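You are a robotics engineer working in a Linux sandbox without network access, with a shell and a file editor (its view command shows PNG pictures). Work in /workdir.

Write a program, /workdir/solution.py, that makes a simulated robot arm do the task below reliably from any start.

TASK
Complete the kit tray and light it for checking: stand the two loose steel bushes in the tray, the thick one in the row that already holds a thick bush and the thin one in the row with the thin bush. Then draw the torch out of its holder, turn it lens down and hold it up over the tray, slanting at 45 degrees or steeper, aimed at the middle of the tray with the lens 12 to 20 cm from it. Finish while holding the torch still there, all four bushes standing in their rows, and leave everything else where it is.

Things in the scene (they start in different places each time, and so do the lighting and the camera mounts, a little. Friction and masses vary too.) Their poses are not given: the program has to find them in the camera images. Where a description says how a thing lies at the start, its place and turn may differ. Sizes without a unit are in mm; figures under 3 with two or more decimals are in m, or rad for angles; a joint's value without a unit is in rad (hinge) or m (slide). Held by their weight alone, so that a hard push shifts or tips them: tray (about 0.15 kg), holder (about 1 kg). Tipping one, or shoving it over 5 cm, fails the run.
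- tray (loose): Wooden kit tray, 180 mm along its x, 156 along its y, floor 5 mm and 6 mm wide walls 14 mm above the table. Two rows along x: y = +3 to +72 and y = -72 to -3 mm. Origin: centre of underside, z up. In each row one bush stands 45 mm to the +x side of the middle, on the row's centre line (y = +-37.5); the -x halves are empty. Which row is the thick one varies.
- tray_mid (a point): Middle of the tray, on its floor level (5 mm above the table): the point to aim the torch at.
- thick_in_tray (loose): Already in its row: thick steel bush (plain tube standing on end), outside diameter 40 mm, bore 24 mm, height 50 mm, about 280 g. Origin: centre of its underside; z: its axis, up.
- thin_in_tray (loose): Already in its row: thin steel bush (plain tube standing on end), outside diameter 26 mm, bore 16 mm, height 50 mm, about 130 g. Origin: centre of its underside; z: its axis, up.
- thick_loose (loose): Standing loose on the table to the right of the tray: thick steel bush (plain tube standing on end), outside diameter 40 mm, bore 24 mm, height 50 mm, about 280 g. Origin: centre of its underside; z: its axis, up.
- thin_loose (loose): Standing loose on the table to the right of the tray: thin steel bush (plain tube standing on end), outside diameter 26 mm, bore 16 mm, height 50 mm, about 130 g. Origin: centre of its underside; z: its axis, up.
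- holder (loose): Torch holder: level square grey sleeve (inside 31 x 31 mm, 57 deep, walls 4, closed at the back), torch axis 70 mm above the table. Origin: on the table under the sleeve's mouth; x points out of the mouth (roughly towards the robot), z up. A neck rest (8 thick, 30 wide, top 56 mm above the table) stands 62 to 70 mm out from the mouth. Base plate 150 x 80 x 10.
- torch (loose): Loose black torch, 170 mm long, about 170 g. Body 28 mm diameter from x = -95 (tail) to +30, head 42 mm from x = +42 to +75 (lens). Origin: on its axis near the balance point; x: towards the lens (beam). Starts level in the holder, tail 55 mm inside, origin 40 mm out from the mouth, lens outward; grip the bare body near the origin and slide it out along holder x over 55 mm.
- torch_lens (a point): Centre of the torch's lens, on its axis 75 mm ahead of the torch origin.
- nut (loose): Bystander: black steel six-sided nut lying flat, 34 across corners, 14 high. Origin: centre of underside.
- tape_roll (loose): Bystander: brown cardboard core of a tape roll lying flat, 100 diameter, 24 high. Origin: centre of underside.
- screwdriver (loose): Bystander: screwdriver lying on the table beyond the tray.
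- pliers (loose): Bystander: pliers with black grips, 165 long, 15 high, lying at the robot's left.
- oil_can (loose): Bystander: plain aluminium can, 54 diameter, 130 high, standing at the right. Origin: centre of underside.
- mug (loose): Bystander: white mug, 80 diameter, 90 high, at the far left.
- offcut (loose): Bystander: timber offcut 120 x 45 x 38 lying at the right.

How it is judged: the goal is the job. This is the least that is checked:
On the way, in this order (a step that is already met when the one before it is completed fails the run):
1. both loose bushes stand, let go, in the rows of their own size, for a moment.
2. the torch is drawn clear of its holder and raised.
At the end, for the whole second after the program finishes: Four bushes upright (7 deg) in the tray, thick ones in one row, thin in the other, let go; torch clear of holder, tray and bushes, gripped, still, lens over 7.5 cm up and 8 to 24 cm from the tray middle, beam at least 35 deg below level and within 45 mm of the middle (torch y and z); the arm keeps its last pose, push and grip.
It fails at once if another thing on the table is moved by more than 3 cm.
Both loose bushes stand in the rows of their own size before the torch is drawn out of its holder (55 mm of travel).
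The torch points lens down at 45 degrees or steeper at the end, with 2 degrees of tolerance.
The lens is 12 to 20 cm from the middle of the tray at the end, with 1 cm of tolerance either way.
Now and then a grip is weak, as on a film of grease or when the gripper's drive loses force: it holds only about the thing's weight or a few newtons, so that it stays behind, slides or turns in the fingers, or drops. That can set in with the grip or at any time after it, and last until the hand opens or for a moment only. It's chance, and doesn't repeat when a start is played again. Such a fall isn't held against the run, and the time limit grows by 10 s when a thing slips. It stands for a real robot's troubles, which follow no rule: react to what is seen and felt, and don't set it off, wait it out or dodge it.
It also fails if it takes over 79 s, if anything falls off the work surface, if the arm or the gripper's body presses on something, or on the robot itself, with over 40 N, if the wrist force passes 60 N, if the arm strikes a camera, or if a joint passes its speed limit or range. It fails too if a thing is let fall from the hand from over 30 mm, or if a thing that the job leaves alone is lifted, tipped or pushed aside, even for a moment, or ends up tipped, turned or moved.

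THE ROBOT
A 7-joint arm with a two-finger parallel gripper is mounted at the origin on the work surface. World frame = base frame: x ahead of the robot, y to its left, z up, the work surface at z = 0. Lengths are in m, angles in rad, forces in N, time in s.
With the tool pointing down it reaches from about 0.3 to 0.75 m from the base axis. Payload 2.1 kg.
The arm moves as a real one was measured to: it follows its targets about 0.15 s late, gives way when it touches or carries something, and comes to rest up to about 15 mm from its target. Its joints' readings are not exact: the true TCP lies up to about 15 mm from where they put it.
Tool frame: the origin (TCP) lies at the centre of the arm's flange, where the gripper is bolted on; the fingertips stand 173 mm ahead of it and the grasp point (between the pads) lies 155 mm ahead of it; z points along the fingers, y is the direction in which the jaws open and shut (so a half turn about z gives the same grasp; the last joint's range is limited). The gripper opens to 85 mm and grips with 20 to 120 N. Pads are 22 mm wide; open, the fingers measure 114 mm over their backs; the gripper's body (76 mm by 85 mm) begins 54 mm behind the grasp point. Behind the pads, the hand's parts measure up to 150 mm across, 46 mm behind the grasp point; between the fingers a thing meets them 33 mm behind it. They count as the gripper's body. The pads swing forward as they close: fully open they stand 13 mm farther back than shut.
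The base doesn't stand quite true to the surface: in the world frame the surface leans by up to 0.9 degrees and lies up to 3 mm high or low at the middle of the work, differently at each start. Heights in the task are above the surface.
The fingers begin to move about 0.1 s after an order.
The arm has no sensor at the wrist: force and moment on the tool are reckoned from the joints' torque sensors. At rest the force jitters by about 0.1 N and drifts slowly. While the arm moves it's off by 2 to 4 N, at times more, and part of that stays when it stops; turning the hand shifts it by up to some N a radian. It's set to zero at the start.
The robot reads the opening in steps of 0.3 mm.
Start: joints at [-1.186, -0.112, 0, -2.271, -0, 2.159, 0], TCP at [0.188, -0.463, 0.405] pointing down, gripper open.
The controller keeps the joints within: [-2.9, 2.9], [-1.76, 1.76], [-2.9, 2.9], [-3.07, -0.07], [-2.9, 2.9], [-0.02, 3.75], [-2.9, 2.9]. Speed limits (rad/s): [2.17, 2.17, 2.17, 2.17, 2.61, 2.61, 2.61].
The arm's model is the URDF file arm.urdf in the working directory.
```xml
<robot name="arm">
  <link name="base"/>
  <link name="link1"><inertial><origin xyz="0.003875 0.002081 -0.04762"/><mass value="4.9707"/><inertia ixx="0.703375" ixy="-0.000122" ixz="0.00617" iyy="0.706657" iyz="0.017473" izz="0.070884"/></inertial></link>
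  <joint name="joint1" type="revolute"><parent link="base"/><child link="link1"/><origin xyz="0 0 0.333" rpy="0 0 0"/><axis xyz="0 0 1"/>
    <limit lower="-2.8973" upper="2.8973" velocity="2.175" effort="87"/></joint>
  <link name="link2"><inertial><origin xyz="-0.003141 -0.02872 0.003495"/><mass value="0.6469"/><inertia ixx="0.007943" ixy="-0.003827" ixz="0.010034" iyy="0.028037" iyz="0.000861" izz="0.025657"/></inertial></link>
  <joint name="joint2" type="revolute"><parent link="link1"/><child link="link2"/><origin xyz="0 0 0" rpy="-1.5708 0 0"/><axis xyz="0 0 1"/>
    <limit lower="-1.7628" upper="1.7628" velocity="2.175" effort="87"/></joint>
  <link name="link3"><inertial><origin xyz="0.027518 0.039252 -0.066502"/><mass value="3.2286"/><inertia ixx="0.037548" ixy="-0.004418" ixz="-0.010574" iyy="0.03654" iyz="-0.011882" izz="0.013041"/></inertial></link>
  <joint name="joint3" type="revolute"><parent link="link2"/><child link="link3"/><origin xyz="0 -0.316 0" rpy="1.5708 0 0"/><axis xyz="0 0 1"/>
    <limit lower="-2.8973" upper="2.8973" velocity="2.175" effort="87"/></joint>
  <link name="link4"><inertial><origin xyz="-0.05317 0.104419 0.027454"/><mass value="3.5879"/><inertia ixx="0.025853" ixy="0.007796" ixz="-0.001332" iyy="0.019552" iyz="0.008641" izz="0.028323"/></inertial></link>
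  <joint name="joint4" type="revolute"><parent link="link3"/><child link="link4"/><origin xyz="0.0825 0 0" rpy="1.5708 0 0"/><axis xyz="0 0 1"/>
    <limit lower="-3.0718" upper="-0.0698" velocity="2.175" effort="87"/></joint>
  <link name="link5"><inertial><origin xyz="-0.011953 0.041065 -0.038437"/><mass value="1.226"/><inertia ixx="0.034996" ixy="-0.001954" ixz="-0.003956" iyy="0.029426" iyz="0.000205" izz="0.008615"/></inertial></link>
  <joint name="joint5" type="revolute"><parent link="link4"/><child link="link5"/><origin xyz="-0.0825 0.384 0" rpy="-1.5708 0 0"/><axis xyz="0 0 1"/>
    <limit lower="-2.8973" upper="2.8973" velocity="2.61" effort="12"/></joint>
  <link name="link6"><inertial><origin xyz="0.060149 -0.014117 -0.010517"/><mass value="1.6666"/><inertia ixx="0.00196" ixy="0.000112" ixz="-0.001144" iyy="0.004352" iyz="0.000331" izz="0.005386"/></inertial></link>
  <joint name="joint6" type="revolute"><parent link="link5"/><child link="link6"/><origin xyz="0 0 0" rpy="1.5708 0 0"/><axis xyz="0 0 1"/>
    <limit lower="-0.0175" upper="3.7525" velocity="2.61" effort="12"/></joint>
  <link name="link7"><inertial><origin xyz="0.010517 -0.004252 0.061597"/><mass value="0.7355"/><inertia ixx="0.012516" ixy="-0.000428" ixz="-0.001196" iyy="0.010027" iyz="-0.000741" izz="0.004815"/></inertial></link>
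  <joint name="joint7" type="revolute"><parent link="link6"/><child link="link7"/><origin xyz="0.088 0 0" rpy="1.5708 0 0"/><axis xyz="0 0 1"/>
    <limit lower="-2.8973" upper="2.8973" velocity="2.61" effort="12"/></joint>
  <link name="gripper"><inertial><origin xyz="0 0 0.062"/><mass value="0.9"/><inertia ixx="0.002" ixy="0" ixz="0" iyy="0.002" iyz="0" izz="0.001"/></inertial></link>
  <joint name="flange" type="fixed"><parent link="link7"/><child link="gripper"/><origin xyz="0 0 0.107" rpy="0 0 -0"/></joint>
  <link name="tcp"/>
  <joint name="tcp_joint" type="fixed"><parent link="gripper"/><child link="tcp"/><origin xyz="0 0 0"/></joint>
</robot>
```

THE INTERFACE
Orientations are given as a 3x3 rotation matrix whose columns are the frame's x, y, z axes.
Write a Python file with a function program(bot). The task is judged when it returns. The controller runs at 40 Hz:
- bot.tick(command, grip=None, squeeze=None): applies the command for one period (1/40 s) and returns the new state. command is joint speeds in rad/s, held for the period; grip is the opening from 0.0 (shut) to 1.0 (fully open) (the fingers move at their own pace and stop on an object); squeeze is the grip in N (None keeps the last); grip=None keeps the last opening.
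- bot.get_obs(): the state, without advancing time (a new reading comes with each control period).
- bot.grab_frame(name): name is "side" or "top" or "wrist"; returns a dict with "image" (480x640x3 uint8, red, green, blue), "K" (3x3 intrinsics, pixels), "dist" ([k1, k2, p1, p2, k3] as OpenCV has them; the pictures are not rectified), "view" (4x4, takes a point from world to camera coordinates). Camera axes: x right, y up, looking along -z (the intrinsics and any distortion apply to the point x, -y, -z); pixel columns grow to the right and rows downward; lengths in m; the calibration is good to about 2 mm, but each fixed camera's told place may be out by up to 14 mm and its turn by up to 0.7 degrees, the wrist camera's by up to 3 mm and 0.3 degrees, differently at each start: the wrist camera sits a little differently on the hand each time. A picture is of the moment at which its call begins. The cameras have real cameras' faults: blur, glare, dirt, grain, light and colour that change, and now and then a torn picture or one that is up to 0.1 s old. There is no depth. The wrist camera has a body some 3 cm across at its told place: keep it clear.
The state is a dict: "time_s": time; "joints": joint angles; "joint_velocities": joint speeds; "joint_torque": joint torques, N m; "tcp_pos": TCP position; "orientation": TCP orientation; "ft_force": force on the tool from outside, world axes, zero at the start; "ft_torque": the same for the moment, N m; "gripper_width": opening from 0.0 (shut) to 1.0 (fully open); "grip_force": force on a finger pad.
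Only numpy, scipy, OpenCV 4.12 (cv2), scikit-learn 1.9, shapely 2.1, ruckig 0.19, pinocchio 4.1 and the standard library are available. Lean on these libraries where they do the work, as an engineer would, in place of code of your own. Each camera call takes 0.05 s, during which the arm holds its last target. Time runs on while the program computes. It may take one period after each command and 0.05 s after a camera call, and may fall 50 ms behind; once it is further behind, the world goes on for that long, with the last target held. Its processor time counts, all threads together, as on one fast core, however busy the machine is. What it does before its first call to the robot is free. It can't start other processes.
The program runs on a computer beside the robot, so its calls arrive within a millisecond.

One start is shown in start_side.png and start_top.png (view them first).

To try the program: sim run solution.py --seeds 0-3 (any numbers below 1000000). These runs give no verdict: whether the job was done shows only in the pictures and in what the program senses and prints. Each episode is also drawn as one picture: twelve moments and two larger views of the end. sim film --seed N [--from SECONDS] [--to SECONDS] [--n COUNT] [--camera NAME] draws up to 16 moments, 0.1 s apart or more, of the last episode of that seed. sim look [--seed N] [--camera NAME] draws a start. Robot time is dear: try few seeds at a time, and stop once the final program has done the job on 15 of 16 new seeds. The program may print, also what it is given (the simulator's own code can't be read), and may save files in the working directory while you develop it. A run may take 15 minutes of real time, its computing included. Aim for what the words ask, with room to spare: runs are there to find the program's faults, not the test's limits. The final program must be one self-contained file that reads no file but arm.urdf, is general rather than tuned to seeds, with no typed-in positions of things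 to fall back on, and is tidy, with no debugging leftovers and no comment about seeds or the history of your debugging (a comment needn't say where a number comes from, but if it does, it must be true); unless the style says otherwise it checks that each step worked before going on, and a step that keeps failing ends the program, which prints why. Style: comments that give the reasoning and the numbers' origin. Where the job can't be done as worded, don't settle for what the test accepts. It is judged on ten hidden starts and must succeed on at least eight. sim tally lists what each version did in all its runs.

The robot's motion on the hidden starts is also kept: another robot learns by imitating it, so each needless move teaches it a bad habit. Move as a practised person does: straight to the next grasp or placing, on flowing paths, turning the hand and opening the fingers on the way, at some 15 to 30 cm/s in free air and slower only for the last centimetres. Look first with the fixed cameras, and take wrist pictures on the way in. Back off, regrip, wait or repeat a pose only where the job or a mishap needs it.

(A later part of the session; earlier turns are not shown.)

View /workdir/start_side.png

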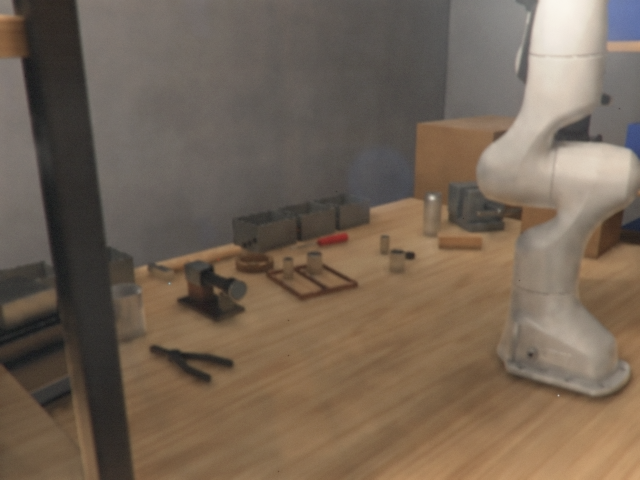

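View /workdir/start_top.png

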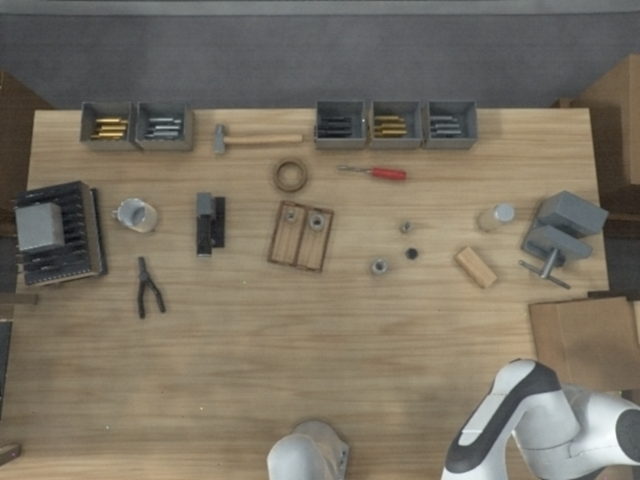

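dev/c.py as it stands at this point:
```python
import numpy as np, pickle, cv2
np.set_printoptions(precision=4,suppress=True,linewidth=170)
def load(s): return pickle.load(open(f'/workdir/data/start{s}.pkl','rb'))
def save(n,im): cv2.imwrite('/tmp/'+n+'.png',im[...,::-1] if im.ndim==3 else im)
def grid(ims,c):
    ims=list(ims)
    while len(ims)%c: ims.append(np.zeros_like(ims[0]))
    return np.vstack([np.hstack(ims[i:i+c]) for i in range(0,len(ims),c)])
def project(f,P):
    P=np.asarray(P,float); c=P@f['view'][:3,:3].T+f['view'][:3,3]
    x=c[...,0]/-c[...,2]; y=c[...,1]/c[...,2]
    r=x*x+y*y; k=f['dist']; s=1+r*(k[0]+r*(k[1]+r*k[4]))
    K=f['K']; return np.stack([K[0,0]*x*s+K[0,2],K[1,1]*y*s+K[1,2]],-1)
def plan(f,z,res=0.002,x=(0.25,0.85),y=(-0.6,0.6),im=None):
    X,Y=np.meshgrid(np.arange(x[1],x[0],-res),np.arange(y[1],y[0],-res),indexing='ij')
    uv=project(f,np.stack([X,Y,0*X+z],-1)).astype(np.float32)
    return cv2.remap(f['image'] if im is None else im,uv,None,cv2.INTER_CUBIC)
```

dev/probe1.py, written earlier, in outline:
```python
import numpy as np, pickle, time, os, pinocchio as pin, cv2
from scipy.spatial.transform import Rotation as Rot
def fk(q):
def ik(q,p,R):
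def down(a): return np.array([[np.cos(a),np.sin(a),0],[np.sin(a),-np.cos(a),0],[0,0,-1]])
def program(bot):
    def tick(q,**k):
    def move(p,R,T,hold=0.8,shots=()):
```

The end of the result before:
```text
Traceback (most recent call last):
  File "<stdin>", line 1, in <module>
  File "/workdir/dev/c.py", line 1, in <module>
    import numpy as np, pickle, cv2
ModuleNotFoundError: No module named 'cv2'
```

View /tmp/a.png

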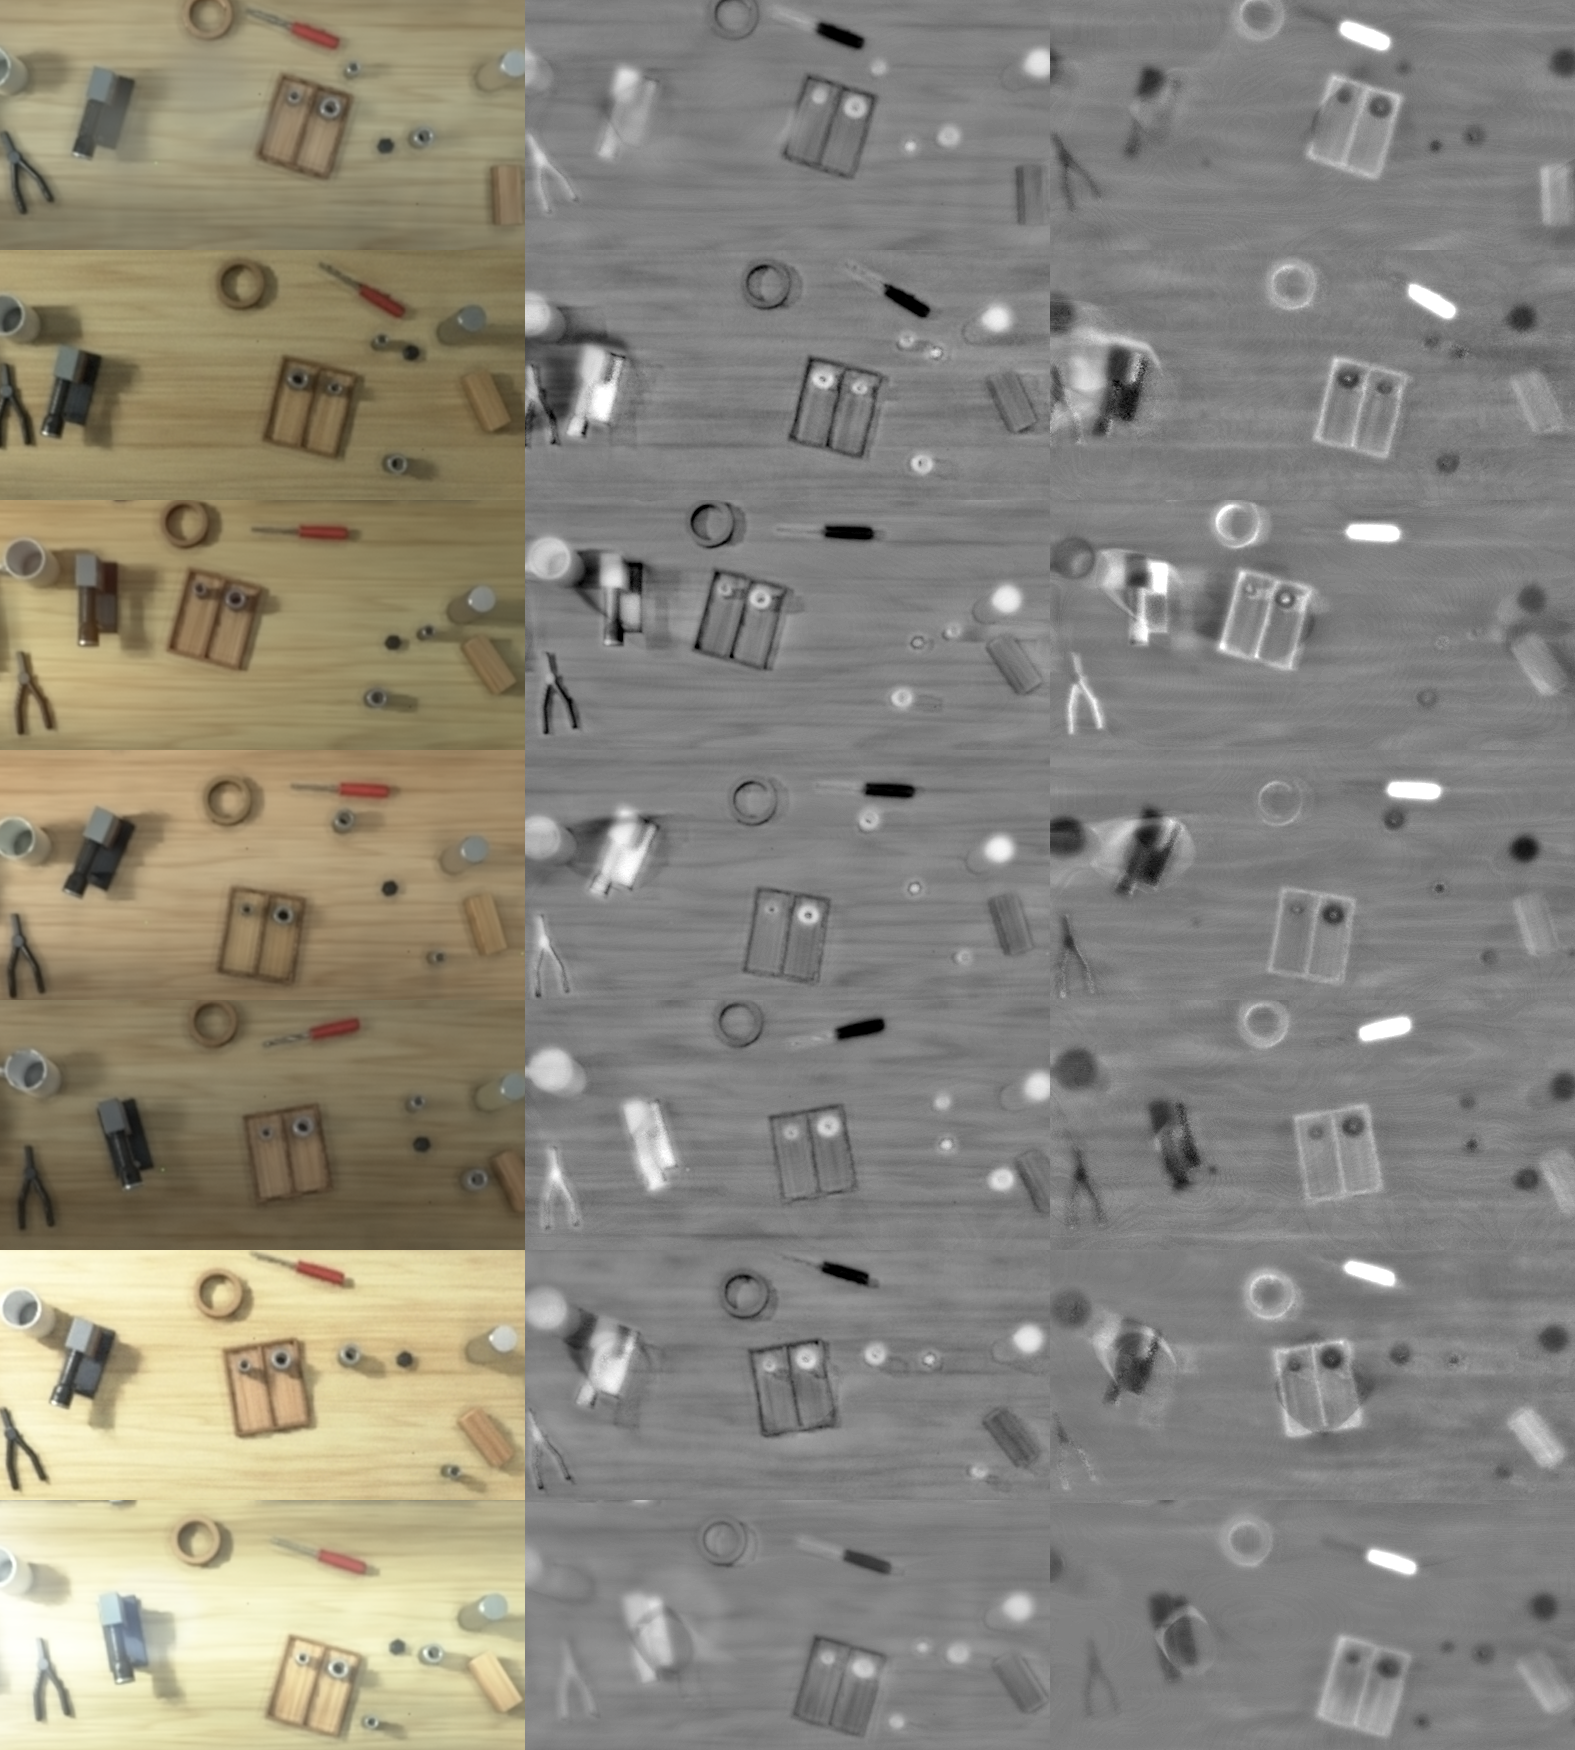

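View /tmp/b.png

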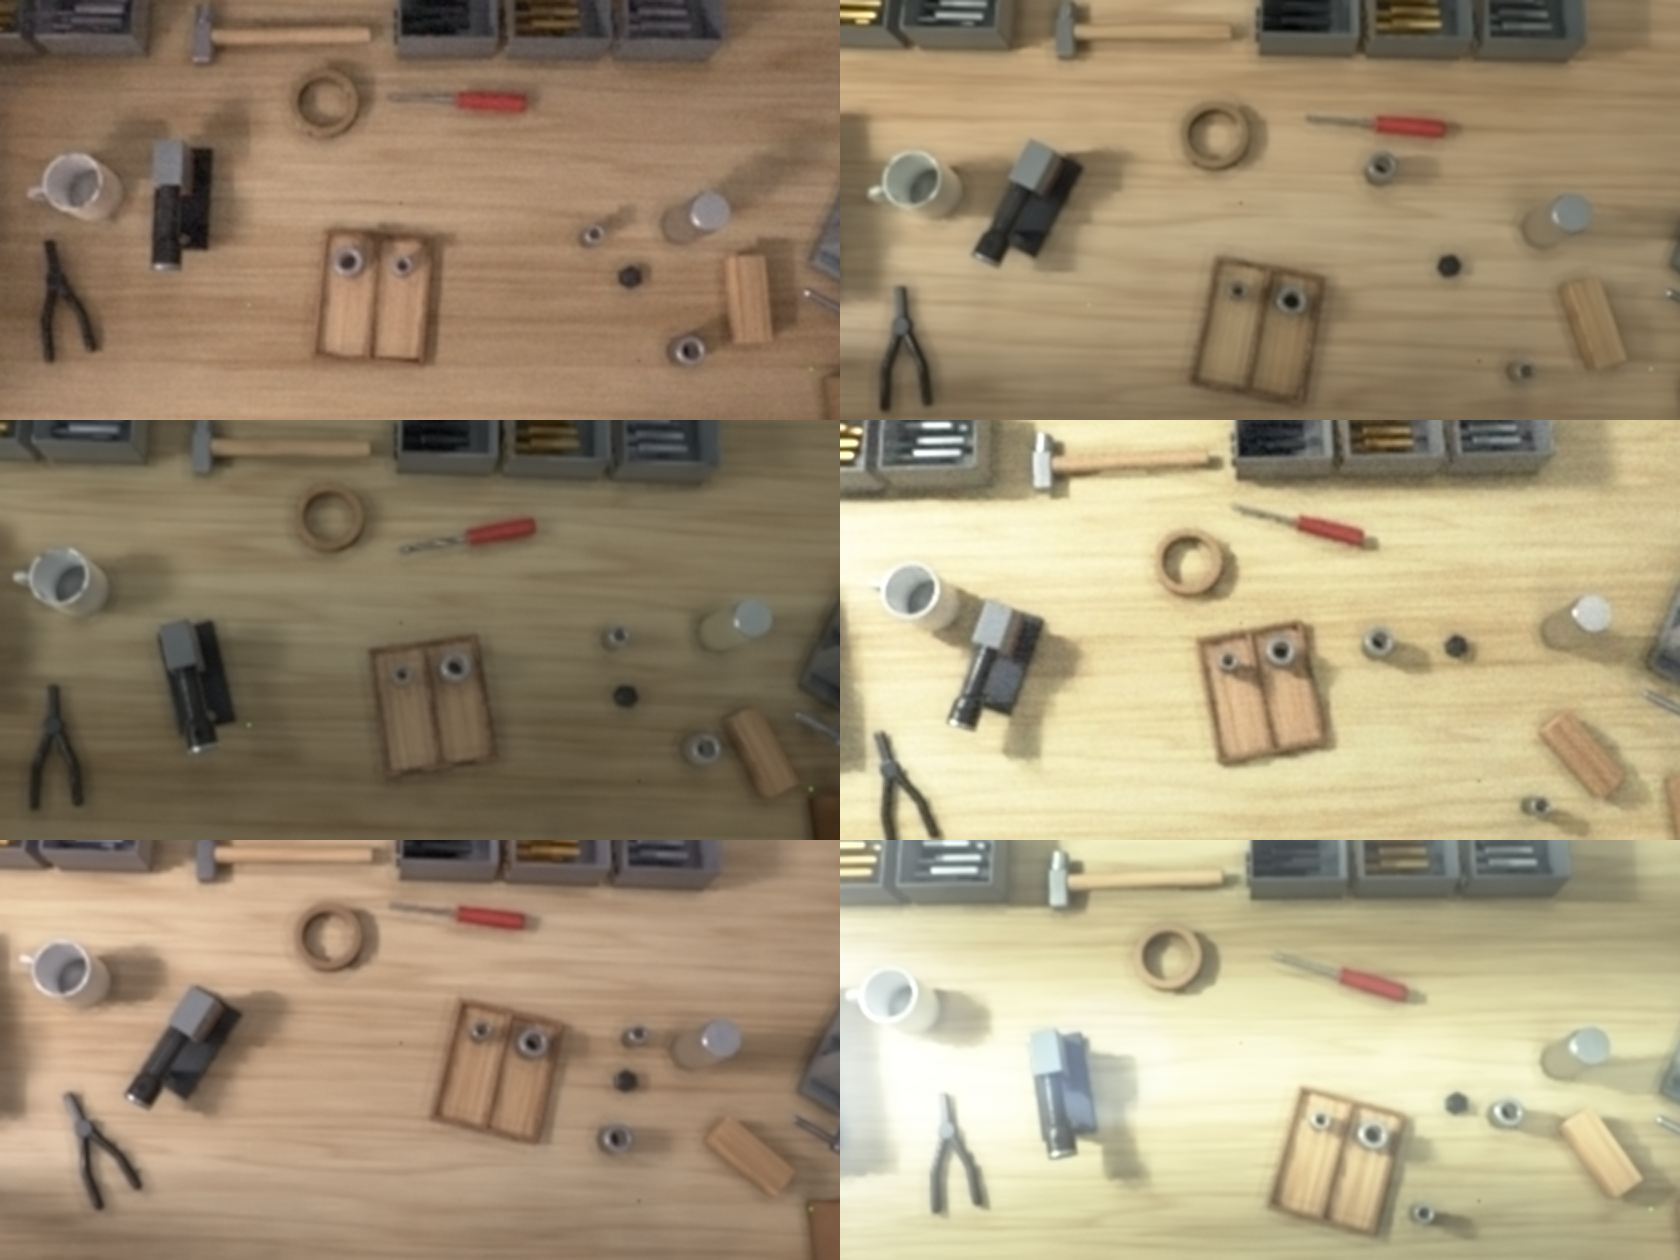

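```bash
cd /workdir/dev; ln -sf ../arm.urdf .; python3 - <<'E'
from c import *
from probe1 import *
log,fr=pickle.load(open('../data/probe1.pkl','rb'))
save('a',grid([f[1]['image'] for f in fr[1:10]],3))
save('b',grid([f[1]['image'] for f in fr[10:19]],3))
for i in range(0,len(log),6):
    qt,o=log[i]
    print('%.2f'%o['time_s'],fk(qt)[0],((fk(o['joints'])[0]-fk(qt)[0])*1000).round(1),((o['joints']-qt)*1000).round(1),o['ft_force'].round(1),round(o['gripper_width'],3))
E
```

```text
0.07 [ 0.1877 -0.4635  0.2487] [-0. -0.  0.] [-0. -0. -0.  0. -0.  0. -0.] [ 0.1 -0.1 -0. ] 1.001
0.23 [ 0.1915 -0.4621  0.2477] [-3.8 -1.3  1. ] [-5.  -1.7 -2.9  0.7 -0.4 -2.5 -0.1] [ 0.  -0.2 -0. ] 1.001
0.38 [ 0.2082 -0.4563  0.2433] [-18.9  -6.5   5.1] [-28.2 -10.1 -11.4   2.7  -1.6 -13.4  -0.8] [-2.2 -0.4  0. ] 1.001
0.53 [ 0.2418 -0.4445  0.2346] [-37.1 -11.1  10.6] [-61.  -27.2 -14.3  -0.2  -2.7 -34.2  -2.4] [-3.7 -1.2  0.2] 1.001
0.68 [ 0.2903 -0.4275  0.222 ] [-50.8 -13.4  14.9] [-90.  -54.7  -8.1 -20.3  -1.7 -46.   -3.6] [-4.6 -0.  -1. ] 1.001
0.88 [ 0.3479 -0.4072  0.2069] [-41.2  -5.   11.3] [-75.9 -73.9   8.6 -58.3   2.8 -20.1   5. ] [-4.9  0.9 -0.1] 1.001
1.02 [ 0.4069 -0.3865  0.1916] [-55.7  -8.5  14.8] [ -99.1 -109.1   13.2  -99.6    9.2  -12.5   19.8] [-3.9  0.2 -0.2] 1.001
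1.23 [ 0.4592 -0.3682  0.1779] [-40.6  -2.2  13.6] [ -73.  -101.7   20.9 -103.9   13.7    5.4   38.3] [-2.5 -0.  -0.2] 1.001
1.38 [ 0.4981 -0.3545  0.1678] [-40.4  -1.1  11.4] [ -77.2 -102.1   31.  -116.4   14.2   13.9   52.8] [-6.7 -0.5 -2. ] 1.001
1.57 [ 0.5204 -0.3467  0.162 ] [-18.    4.5   4.9] [-49.4 -57.   35.4 -73.9   9.9  20.9  47. ] [-5.9  0.3  0.2] 1.001
1.73 [ 0.5277 -0.3441  0.1601] [-8.7  3.8  1. ] [-38.3 -31.3  33.4 -47.7   5.1  23.8  34.7] [-6.7  0.1 -1.2] 1.001
1.88 [ 0.528 -0.344  0.16 ] [-0.5  3.6 -1.2] [-22.3 -11.4  24.9 -24.2   3.   23.9  24.4] [-6.4  0.5 -1.4] 1.001
2.02 [ 0.528 -0.344  0.16 ] [ 0.2  2.  -1.2] [-16.3  -8.3  17.7 -19.6   3.   23.9  18.6] [-6.4  1.3 -1.8] 1.001
2.17 [ 0.528 -0.344  0.16 ] [-0.2  1.  -1. ] [-16.3  -8.3  16.2 -19.2   3.   23.9  16.3] [-6.8  0.9 -2.5] 1.001
2.33 [ 0.528 -0.344  0.16 ] [-0.1  1.1 -1. ] [-16.   -8.3  16.2 -19.2   3.   23.9  16.2] [-7.2  0.9 -2.1] 1.001
2.48 [ 0.528 -0.344  0.16 ] [-0.1  1.2 -1. ] [-16.   -8.3  16.2 -19.2   3.   23.9  16.2] [-7.3  0.8 -2.5] 1.001
2.67 [ 0.528 -0.344  0.16 ] [-0.1  1.2 -1. ] [-17.   -8.3  17.4 -19.1   2.5  23.9  16.5] [-7.   0.9 -2.4] 1.001
2.83 [ 0.528  -0.344   0.1549] [-0.1  1.2  4.1] [-20.8 -15.5  21.4 -15.7   0.5  13.2  17.7] [-7.   0.6 -2.1] 1.001
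2.98 [ 0.528 -0.344  0.137] [-0.8  1.5 19.2] [-19.9 -37.2  20.5  -5.1  -0.3 -23.5  17.9] [-5.8  0.8  0.5] 1.001
3.12 [ 0.528 -0.344  0.113] [-3.5  3.2 27.8] [-18.3 -50.   19.    4.7  -0.7 -65.5  17.9] [-6.5 -2.   0.4] 1.001
3.27 [ 0.528  -0.344   0.0951] [-3.7  3.3 19. ] [-17.6 -34.7  18.1   5.1  -0.8 -58.2  17.6] [-7.   0.2  1.3] 1.001
3.42 [ 0.528 -0.344  0.09 ] [-3.   2.8  1.8] [-17.4  -3.2  17.6   5.3  -0.9 -28.1  17.3] [-6.5 -1.2 -1.3] 1.001
3.58 [ 0.528 -0.344  0.09 ] [-2.3  2.3 -4. ] [-17.3   8.   17.4   5.4  -0.9 -14.6  17.1] [-7.6  0.7 -0. ] 1.001
3.73 [ 0.528 -0.344  0.09 ] [-1.4  1.9 -3.3] [-17.1   7.8  17.4   6.3  -1.  -12.9  17.1] [-6.9 -0.4 -1.1] 1.001
3.88 [ 0.528 -0.344  0.09 ] [-1.4  1.9 -3.3] [-17.1   7.8  17.4   6.3  -0.9 -12.8  17.1] [-6.9 -0.4 -1.1] 1.001
4.03 [ 0.528 -0.344  0.09 ] [-1.4  1.9 -3.3] [-17.1   7.7  17.4   6.4  -0.9 -12.8  17.1] [-7.  -0.2 -1. ] 1.001
4.17 [ 0.528 -0.344  0.09 ] [-1.4  1.9 -3.3] [-17.1   7.8  17.4   6.3  -1.  -12.8  17.1] [-7.  -0.1 -0.9] 1.001
4.38 [ 0.528  -0.3437  0.09  ] [-1.3  1.6 -3.4] [-17.4   8.4  17.3   7.3  -0.9 -13.1  17.1] [-6.8 -0.2 -1.1] 1.001
4.53 [ 0.5271 -0.3365  0.0906] [-0.3 -5.4 -4. ] [-23.6  21.1  14.9  26.7   0.7 -19.8  16.3] [-7.1 -1.  -0.1] 1.001
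4.67 [ 0.5245 -0.3152  0.0925] [  4.4 -22.4  -5.8] [-37.1  56.9   8.8  80.5   4.4 -38.4  13.8] [-6.9 -1.2 -0.1] 1.001
4.88 [ 0.5203 -0.2796  0.0955] [  9.7 -27.9  -9.4] [-37.   83.5   2.8 114.1   8.7 -55.2   8.6] [-6.6 -2.  -1.2] 1.001
5.03 [ 0.5149 -0.2348  0.0993] [ 13.  -41.2 -10.1] [-53.7 103.7  -1.9 141.4  11.5 -64.4  -1.4] [-6.8 -3.6  0.9] 1.001
5.22 [ 0.5094 -0.1887  0.1033] [ 12.  -31.7  -9.3] [-54.1  87.1   6.3 113.   11.7 -56.4 -14.9] [-6.6  0.5 -0.4] 1.001
5.38 [ 0.5047 -0.1493  0.1066] [ 10.9 -35.6  -8.2] [-67.5  81.    8.1 103.    9.7 -50.8 -27.2] [-7.7 -2.8 -0.1] 1.001
5.58 [ 0.5015 -0.1229  0.1089] [  6.8 -16.1  -6. ] [-45.3  50.2  16.1  61.3   6.6 -37.9 -20.7] [-7.7 -1.3 -0.5] 1.001
5.72 [ 0.5002 -0.1115  0.1099] [ 4.1 -8.9 -4.3] [-43.6  34.5  26.1  42.6   3.5 -32.5 -20.4] [-7.1 -3.1  1.1] 1.001
5.88 [ 0.5  -0.11  0.11] [ 1.8  0.7 -3.1] [-29.4  20.8  29.4  26.    1.3 -27.7 -16.8] [-7.6 -2.5 -0.9] 1.001
6.03 [ 0.5  -0.11  0.11] [ 0.9  0.9 -2.6] [-18.2  16.6  18.9  21.2   1.3 -25.4 -16.8] [-8.9 -1.7 -0.9] 1.001
6.17 [ 0.5  -0.11  0.11] [ 0.6 -1.  -2.6] [-18.   16.6  15.2  21.1   1.3 -24.9 -16.8] [-8.  -1.5 -1. ] 1.001
6.33 [ 0.5  -0.11  0.11] [ 0.6 -0.9 -2.6] [-17.7  16.6  15.1  21.1   1.3 -24.9 -16.8] [-7.9 -1.3 -1.1] 1.001
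6.47 [ 0.5  -0.11  0.11] [ 0.6 -0.7 -2.6] [-17.4  16.6  15.1  21.1   1.3 -24.8 -16.8] [-7.8 -1.3 -0.7] 1.001
6.62 [ 0.5  -0.11  0.11] [ 0.6 -0.7 -2.6] [-17.4  16.6  15.1  21.1   1.3 -24.8 -16.8] [-7.9 -1.5 -0.8] 1.001
6.83 [ 0.501  -0.1106  0.11  ] [-0.4 -0.1 -2.6] [-21.7  13.9  20.   17.2   0.1 -23.6 -15.8] [-7.7 -1.4 -0.9] 1.001
6.97 [ 0.5091 -0.1152  0.11  ] [-8.1  4.  -2.5] [-18.6  -7.4  21.5 -13.8  -1.  -12.4 -14.6] [-8.9 -1.  -0.3] 1.001
7.12 [ 0.5275 -0.1258  0.11  ] [-23.4  11.1  -0.2] [-10.  -55.8  19.6 -80.2  -2.3  13.9 -13.5] [-10.6  -0.3   0.2] 1.001
7.28 [ 0.5551 -0.1416  0.11  ] [-34.2  17.1   6.2] [   3.1 -108.8   12.  -148.4   -3.9   53.1  -13.5] [-9.5 -2.  -1. ] 1.001
7.42 [ 0.5875 -0.1601  0.11  ] [-37.5  20.    8.5] [  15.8 -136.2    1.7 -197.1   -5.2   99.   -16.1] [-9.9 -0.4 -1.9] 1.001
7.58 [ 0.6189 -0.1781  0.11  ] [-36.5  18.9   7. ] [  17.2 -137.4   -2.4 -212.9   -5.9  118.6  -20.8] [-9.1 -1.1 -2.1] 1.001
7.72 [ 0.6438 -0.1924  0.11  ] [-29.6  14.    5.2] [  13.  -119.6   -3.7 -194.6   -5.6  116.9  -26.1] [-9.  -1.  -2.1] 1.001
7.88 [ 0.6587 -0.201   0.11  ] [-18.8   7.6   3.1] [   9.4  -85.7   -5.5 -145.9   -4.5   98.2  -27.6] [-8.7 -1.6 -0.4] 1.001
8.03 [ 0.6638 -0.2039  0.11  ] [-7.3  1.7  0.8] [  7.5 -44.1  -7.5 -81.5  -3.1  70.1 -25.2] [-8.4 -0.9 -0.8] 1.001
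8.18 [ 0.664 -0.204  0.11 ] [-0.3 -1.3 -1. ] [  7.  -16.3  -8.3 -37.9  -2.5  49.2 -22.4] [-8.8 -1.7 -0.8] 1.001
8.32 [ 0.664 -0.204  0.11 ] [ 0.7 -1.6 -1.1] [  7.  -10.9  -8.4 -28.2  -2.4  41.9 -21.2] [-10.1  -2.4   0.9] 1.001
8.47 [ 0.664 -0.204  0.11 ] [ 0.7 -1.6 -0.8] [  7.  -10.9  -8.3 -27.   -2.4  39.9 -20.9] [-9.6 -2.1  0.3] 1.001
8.62 [ 0.664 -0.204  0.11 ] [ 0.7 -1.6 -0.8] [  7.  -10.9  -8.3 -27.   -2.5  39.7 -20.9] [-9.6 -2.1 -0. ] 1.001
8.78 [ 0.664 -0.204  0.11 ] [ 0.7 -1.6 -0.8] [  7.  -10.9  -8.3 -27.   -2.4  39.6 -20.9] [-9.3 -1.9 -0.1] 1.001
8.97 [ 0.664 -0.204  0.11 ] [ 0.7 -1.6 -0.8] [  7.1 -10.9  -8.6 -27.   -2.3  39.6 -20.9] [-9.5 -2.2  0. ] 1.001
9.12 [ 0.6637 -0.2026  0.1102] [ 1. -3. -1.] [  6.3  -8.4  -9.7 -23.5  -1.4  38.6 -23. ] [-9.8 -2.   0.1] 1.001
9.28 [ 0.6623 -0.1958  0.1114] [ 2.4 -9.2 -2.3] [ -1.3   3.2 -10.3  -7.   -0.4  33.4 -30.7] [-9.6 -2.1  1.1] 1.001
9.43 [ 0.6593 -0.1808  0.1141] [  6.9 -18.4  -5. ] [-18.5  28.1  -4.5  27.8   1.1  22.4 -42.8] [-10.1  -3.9  -1. ] 1.001
9.57 [ 0.6543 -0.1563  0.1184] [ 14.6 -28.3  -9.4] [-36.1  63.7   0.7  75.8   3.    7.4 -56.5] [-8.9 -3.3 -0.1] 1.001
9.72 [ 0.6473 -0.1223  0.1244] [ 19.9 -35.7 -13. ] [-49.5  88.9   2.7 108.2   5.2  -7.2 -69.9] [-6.5 -4.5 -0.7] 1.001
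9.88 [ 0.6386 -0.0797  0.132 ] [ 22.2 -40.9 -13.6] [-61.8  97.2   3.9 119.5   7.4 -19.  -83. ] [-7.6 -4.6 -0.1] 1.001
10.03 [ 0.6285 -0.0305  0.1407] [ 22.2 -44.4 -13.3] [-73.5  93.7   5.3 113.2   9.2 -24.5 -95. ] [-8.3 -2.1 -1.6] 1.001
10.18 [0.6176 0.023  0.1501] [ 21.  -45.9 -13.2] [ -82.9   82.6    7.3   94.    10.4  -21.8 -103.7] [-8.  -4.7 -1.2] 1.001
10.38 [0.6064 0.078  0.1599] [ 15.6 -33.4 -10.1] [-67.9  53.4   8.7  54.7  11.  -10.6 -89.7] [-8.  -0.1 -1.1] 1.001
10.53 [0.5955 0.1315 0.1693] [ 17.  -47.7 -12.1] [ -94.3   42.5    9.9   30.5   10.9    7.6 -110.6] [-9.1 -5.9 -0.5] 1.001
10.72 [0.5854 0.1807 0.178 ] [ 13.  -21.   -8.6] [-58.5  22.4  16.7   5.3  10.3  30.4 -72.1] [-8.   0.3 -0.5] 1.001
10.88 [0.5767 0.2233 0.1856] [ 11.9 -27.9 -10.2] [-71.8   6.2  19.8 -25.1   9.2  51.4 -80.8] [-8.7 -2.9 -1.5] 1.001
11.03 [0.5697 0.2573 0.1916] [  9.3 -28.6 -10.2] [-75.3  -8.9  24.5 -48.3   7.6  63.1 -76.9] [-7.8 -3.6 -1.1] 1.001
11.22 [0.5647 0.2818 0.1959] [ 1.4 -9.5 -3.9] [-44.6 -20.9  27.9 -49.3   5.6  55.9 -45.2] [-8.7 -1.7 -0.6] 1.001
11.38 [0.5617 0.2968 0.1986] [  1.1 -11.6  -2.2] [-45.  -27.8  26.4 -54.7   3.6  54.4 -43.5] [-8.  -3.5 -0.1] 1.001
11.53 [0.5603 0.3036 0.1998] [-0.3 -4.6 -0.7] [-33.1 -24.4  26.  -45.7   1.7  49.  -31.4] [-8.4 -1.6  0.1] 1.001
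11.68 [0.56  0.305 0.2  ] [-1.2  1.4 -0.6] [-20.1 -17.6  22.5 -34.9   0.2  43.6 -21.6] [-8.5 -3.2 -1. ] 1.001
11.82 [0.56  0.305 0.2  ] [-0.1  1.  -1. ] [-16.  -14.   17.1 -30.    0.   41.1 -20.8] [-7.7 -2.3 -1. ] 1.001
11.97 [0.56  0.305 0.2  ] [ 0.5 -0.  -0.9] [-15.9 -13.6  15.3 -29.2   0.   40.2 -20.8] [-7.1 -2.  -1.2] 1.001
12.12 [0.56  0.305 0.2  ] [ 0.4  0.2 -0.9] [-15.5 -13.6  15.3 -29.    0.   39.9 -20.8] [-7.2 -2.  -1. ] 1.001
12.28 [0.56  0.305 0.2  ] [ 0.4  0.3 -0.9] [-15.4 -13.6  15.3 -29.    0.   39.9 -20.8] [-7.6 -1.9 -1.4] 1.001
12.43 [0.56  0.305 0.2  ] [ 0.4  0.3 -0.9] [-15.4 -13.6  15.3 -29.    0.   39.9 -20.8] [-7.6 -1.7 -1.5] 1.001
12.62 [0.56   0.305  0.1995] [ 0.4  0.3 -0.4] [-16.3 -14.2  16.2 -28.5  -0.3  38.8 -20.5] [-7.5 -1.7 -1.3] 1.001
12.78 [0.56   0.305  0.1903] [0.3 0.3 8.5] [-17.1 -24.4  17.2 -19.4  -0.7  18.9 -20.3] [-7.  -0.8 -0.8] 1.001
12.93 [0.56   0.305  0.1691] [-1.  -0.5 22.9] [-17.  -40.3  17.   -1.   -0.9 -25.9 -20.2] [-7.2 -2.4  1.1] 1.001
13.07 [0.56   0.305  0.1458] [-3.9 -2.  26. ] [-16.5 -40.9  16.5  12.9  -1.  -65.5 -20.1] [-7.9 -1.4  1.7] 1.001
13.22 [0.56   0.305  0.1321] [-3.8 -2.  12.9] [-16.2 -19.2  16.1  11.6  -1.  -50.4 -20.1] [-8.6 -2.8 -0.1] 1.001
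13.38 [0.56  0.305 0.13 ] [-2.6 -1.3 -1.8] [-16.1   6.7  15.8  10.5  -1.  -24.  -20.1] [-8.5 -1.  -1.1] 1.001
13.53 [0.56  0.305 0.13 ] [-1.7 -0.7 -3.3] [-16.   10.   15.8  10.5  -1.  -17.5 -20.1] [-9.8 -0.8  0.9] 1.001
13.68 [0.56  0.305 0.13 ] [-1.5 -0.5 -3.2] [-15.9   9.9  15.8  10.5  -1.  -16.4 -20.1] [-9.1 -2.2 -0.1] 1.001
13.82 [0.56  0.305 0.13 ] [-1.4 -0.5 -3.2] [-15.9   9.9  15.8  10.5  -1.  -16.4 -20.1] [-8.8 -2.2 -0.1] 1.001
13.97 [0.56  0.305 0.13 ] [-1.5 -0.5 -3.2] [-15.9   9.9  15.8  10.5  -1.  -16.3 -20.1] [-9.2 -2.1  0. ] 1.001
14.12 [0.56  0.305 0.13 ] [-1.4 -0.5 -3.2] [-15.9   9.9  15.8  10.5  -1.  -16.3 -20.1] [-9.1 -2.  -0.1] 1.001
14.32 [0.56  0.305 0.13 ] [-1.4 -0.5 -3.2] [-15.9   9.9  15.8  10.5  -1.  -16.3 -20.1] [-8.9 -2.  -0.3] 0.974
14.47 [0.56  0.305 0.13 ] [-1.4 -0.5 -3.2] [-15.9   9.9  15.8  10.5  -1.  -16.3 -20.1] [-8.9 -2.4 -0.1] 0.734
14.62 [0.56  0.305 0.13 ] [-1.4 -0.5 -3.2] [-15.9   9.9  15.8  10.5  -1.  -16.3 -20.1] [-8.9 -2.6 -0.2] 0.468
14.78 [0.56  0.305 0.13 ] [-1.4 -0.5 -3.2] [-15.9   9.9  15.8  10.5  -1.  -16.2 -20.1] [-8.8 -2.4 -0.3] 0.352
14.93 [0.56  0.305 0.13 ] [-1.4 -0.5 -3.2] [-15.9   9.9  15.8  10.5  -1.  -16.3 -20.1] [-8.7 -2.5 -0.3] 0.352
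15.07 [0.56  0.305 0.13 ] [-1.4 -0.5 -3.2] [-15.9   9.9  15.8  10.5  -1.  -16.3 -20.1] [-8.9 -2.6 -0.1] 0.352
15.28 [0.56  0.305 0.13 ] [-1.4 -0.5 -3.2] [-15.9   9.9  15.8  10.5  -1.  -16.2 -20.1] [-8.9 -2.7 -0. ] 0.352
15.43 [0.56  0.305 0.13 ] [-1.4 -0.5 -3.2] [-15.9   9.9  15.8  10.5  -1.  -16.3 -20.1] [-8.9 -2.7 -0.1] 0.24
15.57 [0.56  0.305 0.13 ] [-1.4 -0.5 -3.2] [-15.9   9.9  15.8  10.5  -1.  -16.3 -20.1] [-9.  -2.9  0. ] 0.004
15.72 [0.56  0.305 0.13 ] [-1.4 -0.5 -3.2] [-15.9   9.9  15.8  10.5  -1.  -16.2 -20.1] [-8.7 -2.7 -0.1] 0.0
15.88 [0.56  0.305 0.13 ] [-1.4 -0.5 -3.2] [-15.9   9.9  15.8  10.5  -1.  -16.3 -20.1] [-8.9 -2.6  0. ] 0.0
16.02 [0.56  0.305 0.13 ] [-1.4 -0.5 -3.2] [-15.9   9.9  15.8  10.5  -1.  -16.3 -20.1] [-8.8 -2.6 -0. ] 0.0
16.18 [0.56  0.305 0.13 ] [-1.4 -0.5 -3.2] [-15.9   9.9  15.8  10.5  -1.  -16.2 -20.1] [-8.9 -2.5 -0.1] 0.0
16.38 [0.56   0.305  0.1303] [-1.4 -0.5 -3.4] [-15.9  10.3  15.8  10.4  -1.  -15.7 -20.1] [-9.1 -2.6 -0.1] 0.0
16.52 [0.56   0.305  0.1341] [-1.4 -0.5 -7.2] [-15.9  16.   15.8   8.5  -1.   -8.1 -20.1] [-8.9 -2.7 -0.3] 0.0
16.68 [0.56  0.305 0.139] [-0.7 -0.1 -9.6] [-15.9  19.4  15.8   6.   -1.    1.7 -20.1] [-8.9 -2.5 -1.5] 0.0
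16.82 [0.56  0.305 0.14 ] [ 0.8  0.7 -5. ] [-15.9  12.2  15.8   5.4  -1.    3.8 -20.1] [-7.8 -2.1 -1. ] 0.0
16.98 [0.56  0.305 0.14 ] [ 1.5  1.1 -2.5] [-15.8   8.3  15.8   5.4  -1.    3.8 -20.1] [-8.5 -3.7 -1.8] 0.0
17.12 [0.56  0.305 0.14 ] [ 1.5  1.1 -2.5] [-15.8   8.3  15.8   5.4  -1.    3.8 -20.1] [-8.4 -3.1 -0.5] 0.0
17.27 [0.56  0.305 0.14 ] [ 1.5  1.1 -2.5] [-15.8   8.3  15.8   5.4  -1.    3.8 -20.1] [-8.6 -3.2 -1.2] 0.0
17.43 [0.56  0.305 0.14 ] [ 1.5  1.1 -2.5] [-15.8   8.3  15.8   5.4  -1.    3.8 -20.1] [-8.6 -3.6 -1.5] 0.0
17.57 [0.56  0.305 0.14 ] [ 1.5  1.1 -2.5] [-15.8   8.3  15.8   5.4  -1.    3.8 -20.1] [-9.  -4.2 -2.1] 0.0
17.77 [0.559 0.305 0.14 ] [ 2.6  1.1 -2.5] [-16.5  10.7  15.7   9.4  -0.9   2.4 -20.9] [-9.4 -3.5 -2.3] 0.0
17.93 [0.5541 0.305  0.14  ] [ 7.3  1.4 -2.5] [-19.   22.5  15.1  27.9  -0.7  -4.5 -24.8] [-8.5 -3.5 -1.9] 0.0
18.07 [0.5503 0.305  0.14  ] [ 8.7  2.8 -3.6] [-18.3  30.8  15.   38.8  -0.6  -9.7 -25.4] [-7.3 -1.4 -0.4] 0.0
18.23 [0.55  0.305 0.14 ] [ 4.8  3.4 -4.5] [-14.7  26.3  15.3  30.1  -0.8 -10.1 -22.1] [-8.8 -3.1 -1.2] 0.0
18.38 [0.55  0.305 0.14 ] [ 3.7  2.9 -3.5] [-14.3  21.5  14.9  25.3  -0.7 -10.1 -21.6] [-7.9 -3.  -0.6] 0.0
18.52 [0.55  0.305 0.14 ] [ 3.8  2.4 -3.1] [-14.2  20.2  14.2  24.3  -0.7 -10.1 -21.6] [-7.3 -3.   0.5] 0.0
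18.68 [0.55  0.305 0.14 ] [ 3.6  2.3 -3.3] [-14.2  20.3  14.2  24.   -0.7 -10.1 -21.6] [-7.6 -2.2 -0.3] 0.0
18.82 [0.55  0.305 0.14 ] [ 3.6  2.3 -3.3] [-14.3  20.2  14.2  23.9  -0.7 -10.1 -21.6] [-7.9 -2.4 -0.4] 0.0
19.02 [0.55  0.305 0.14 ] [ 3.6  2.3 -3.3] [-14.3  20.3  14.3  23.9  -0.8 -10.1 -21.5] [-7.6 -2.6 -0.5] 0.0
19.18 [0.55   0.3038 0.14  ] [ 3.6  3.4 -3.3] [-13.2  21.8  14.9  26.3  -1.1 -10.9 -19.7] [-7.7 -2.2 -0.5] 0.0
19.32 [0.55   0.3012 0.14  ] [ 3.7  5.2 -3.5] [-10.1  25.   14.2  30.9  -1.4 -12.9 -15.8] [-8.7 -1.9 -0.9] 0.0
19.48 [0.55 0.3  0.14] [ 3.8  3.8 -3.8] [ -8.3  24.5  10.5  29.9  -1.3 -13.8 -14.2] [-7.7 -0.6 -0.1] 0.0
19.62 [0.55 0.3  0.14] [ 3.6  2.3 -3.5] [ -8.2  22.    8.7  26.8  -1.3 -13.8 -14.3] [-6.8  0.2  0.2] 0.0
19.77 [0.55 0.3  0.14] [ 3.4  2.2 -3.3] [ -8.3  21.    8.7  25.8  -1.3 -13.8 -14.2] [-7.5 -0.   0.7] 0.0
19.93 [0.55 0.3  0.14] [ 3.3  2.2 -3.3] [ -8.3  20.9   8.7  25.6  -1.3 -13.8 -14.3] [-7.4 -0.2  0.5] 0.0
20.07 [0.55 0.3  0.14] [ 3.3  2.2 -3.3] [ -8.2  20.9   8.7  25.6  -1.3 -13.8 -14.2] [-7.5  0.2  0.5] 0.0
20.23 [0.55 0.3  0.14] [ 3.3  2.2 -3.3] [ -8.2  20.9   8.7  25.6  -1.3 -13.8 -14.2] [-7.7  0.1  0.5] 0.0
```

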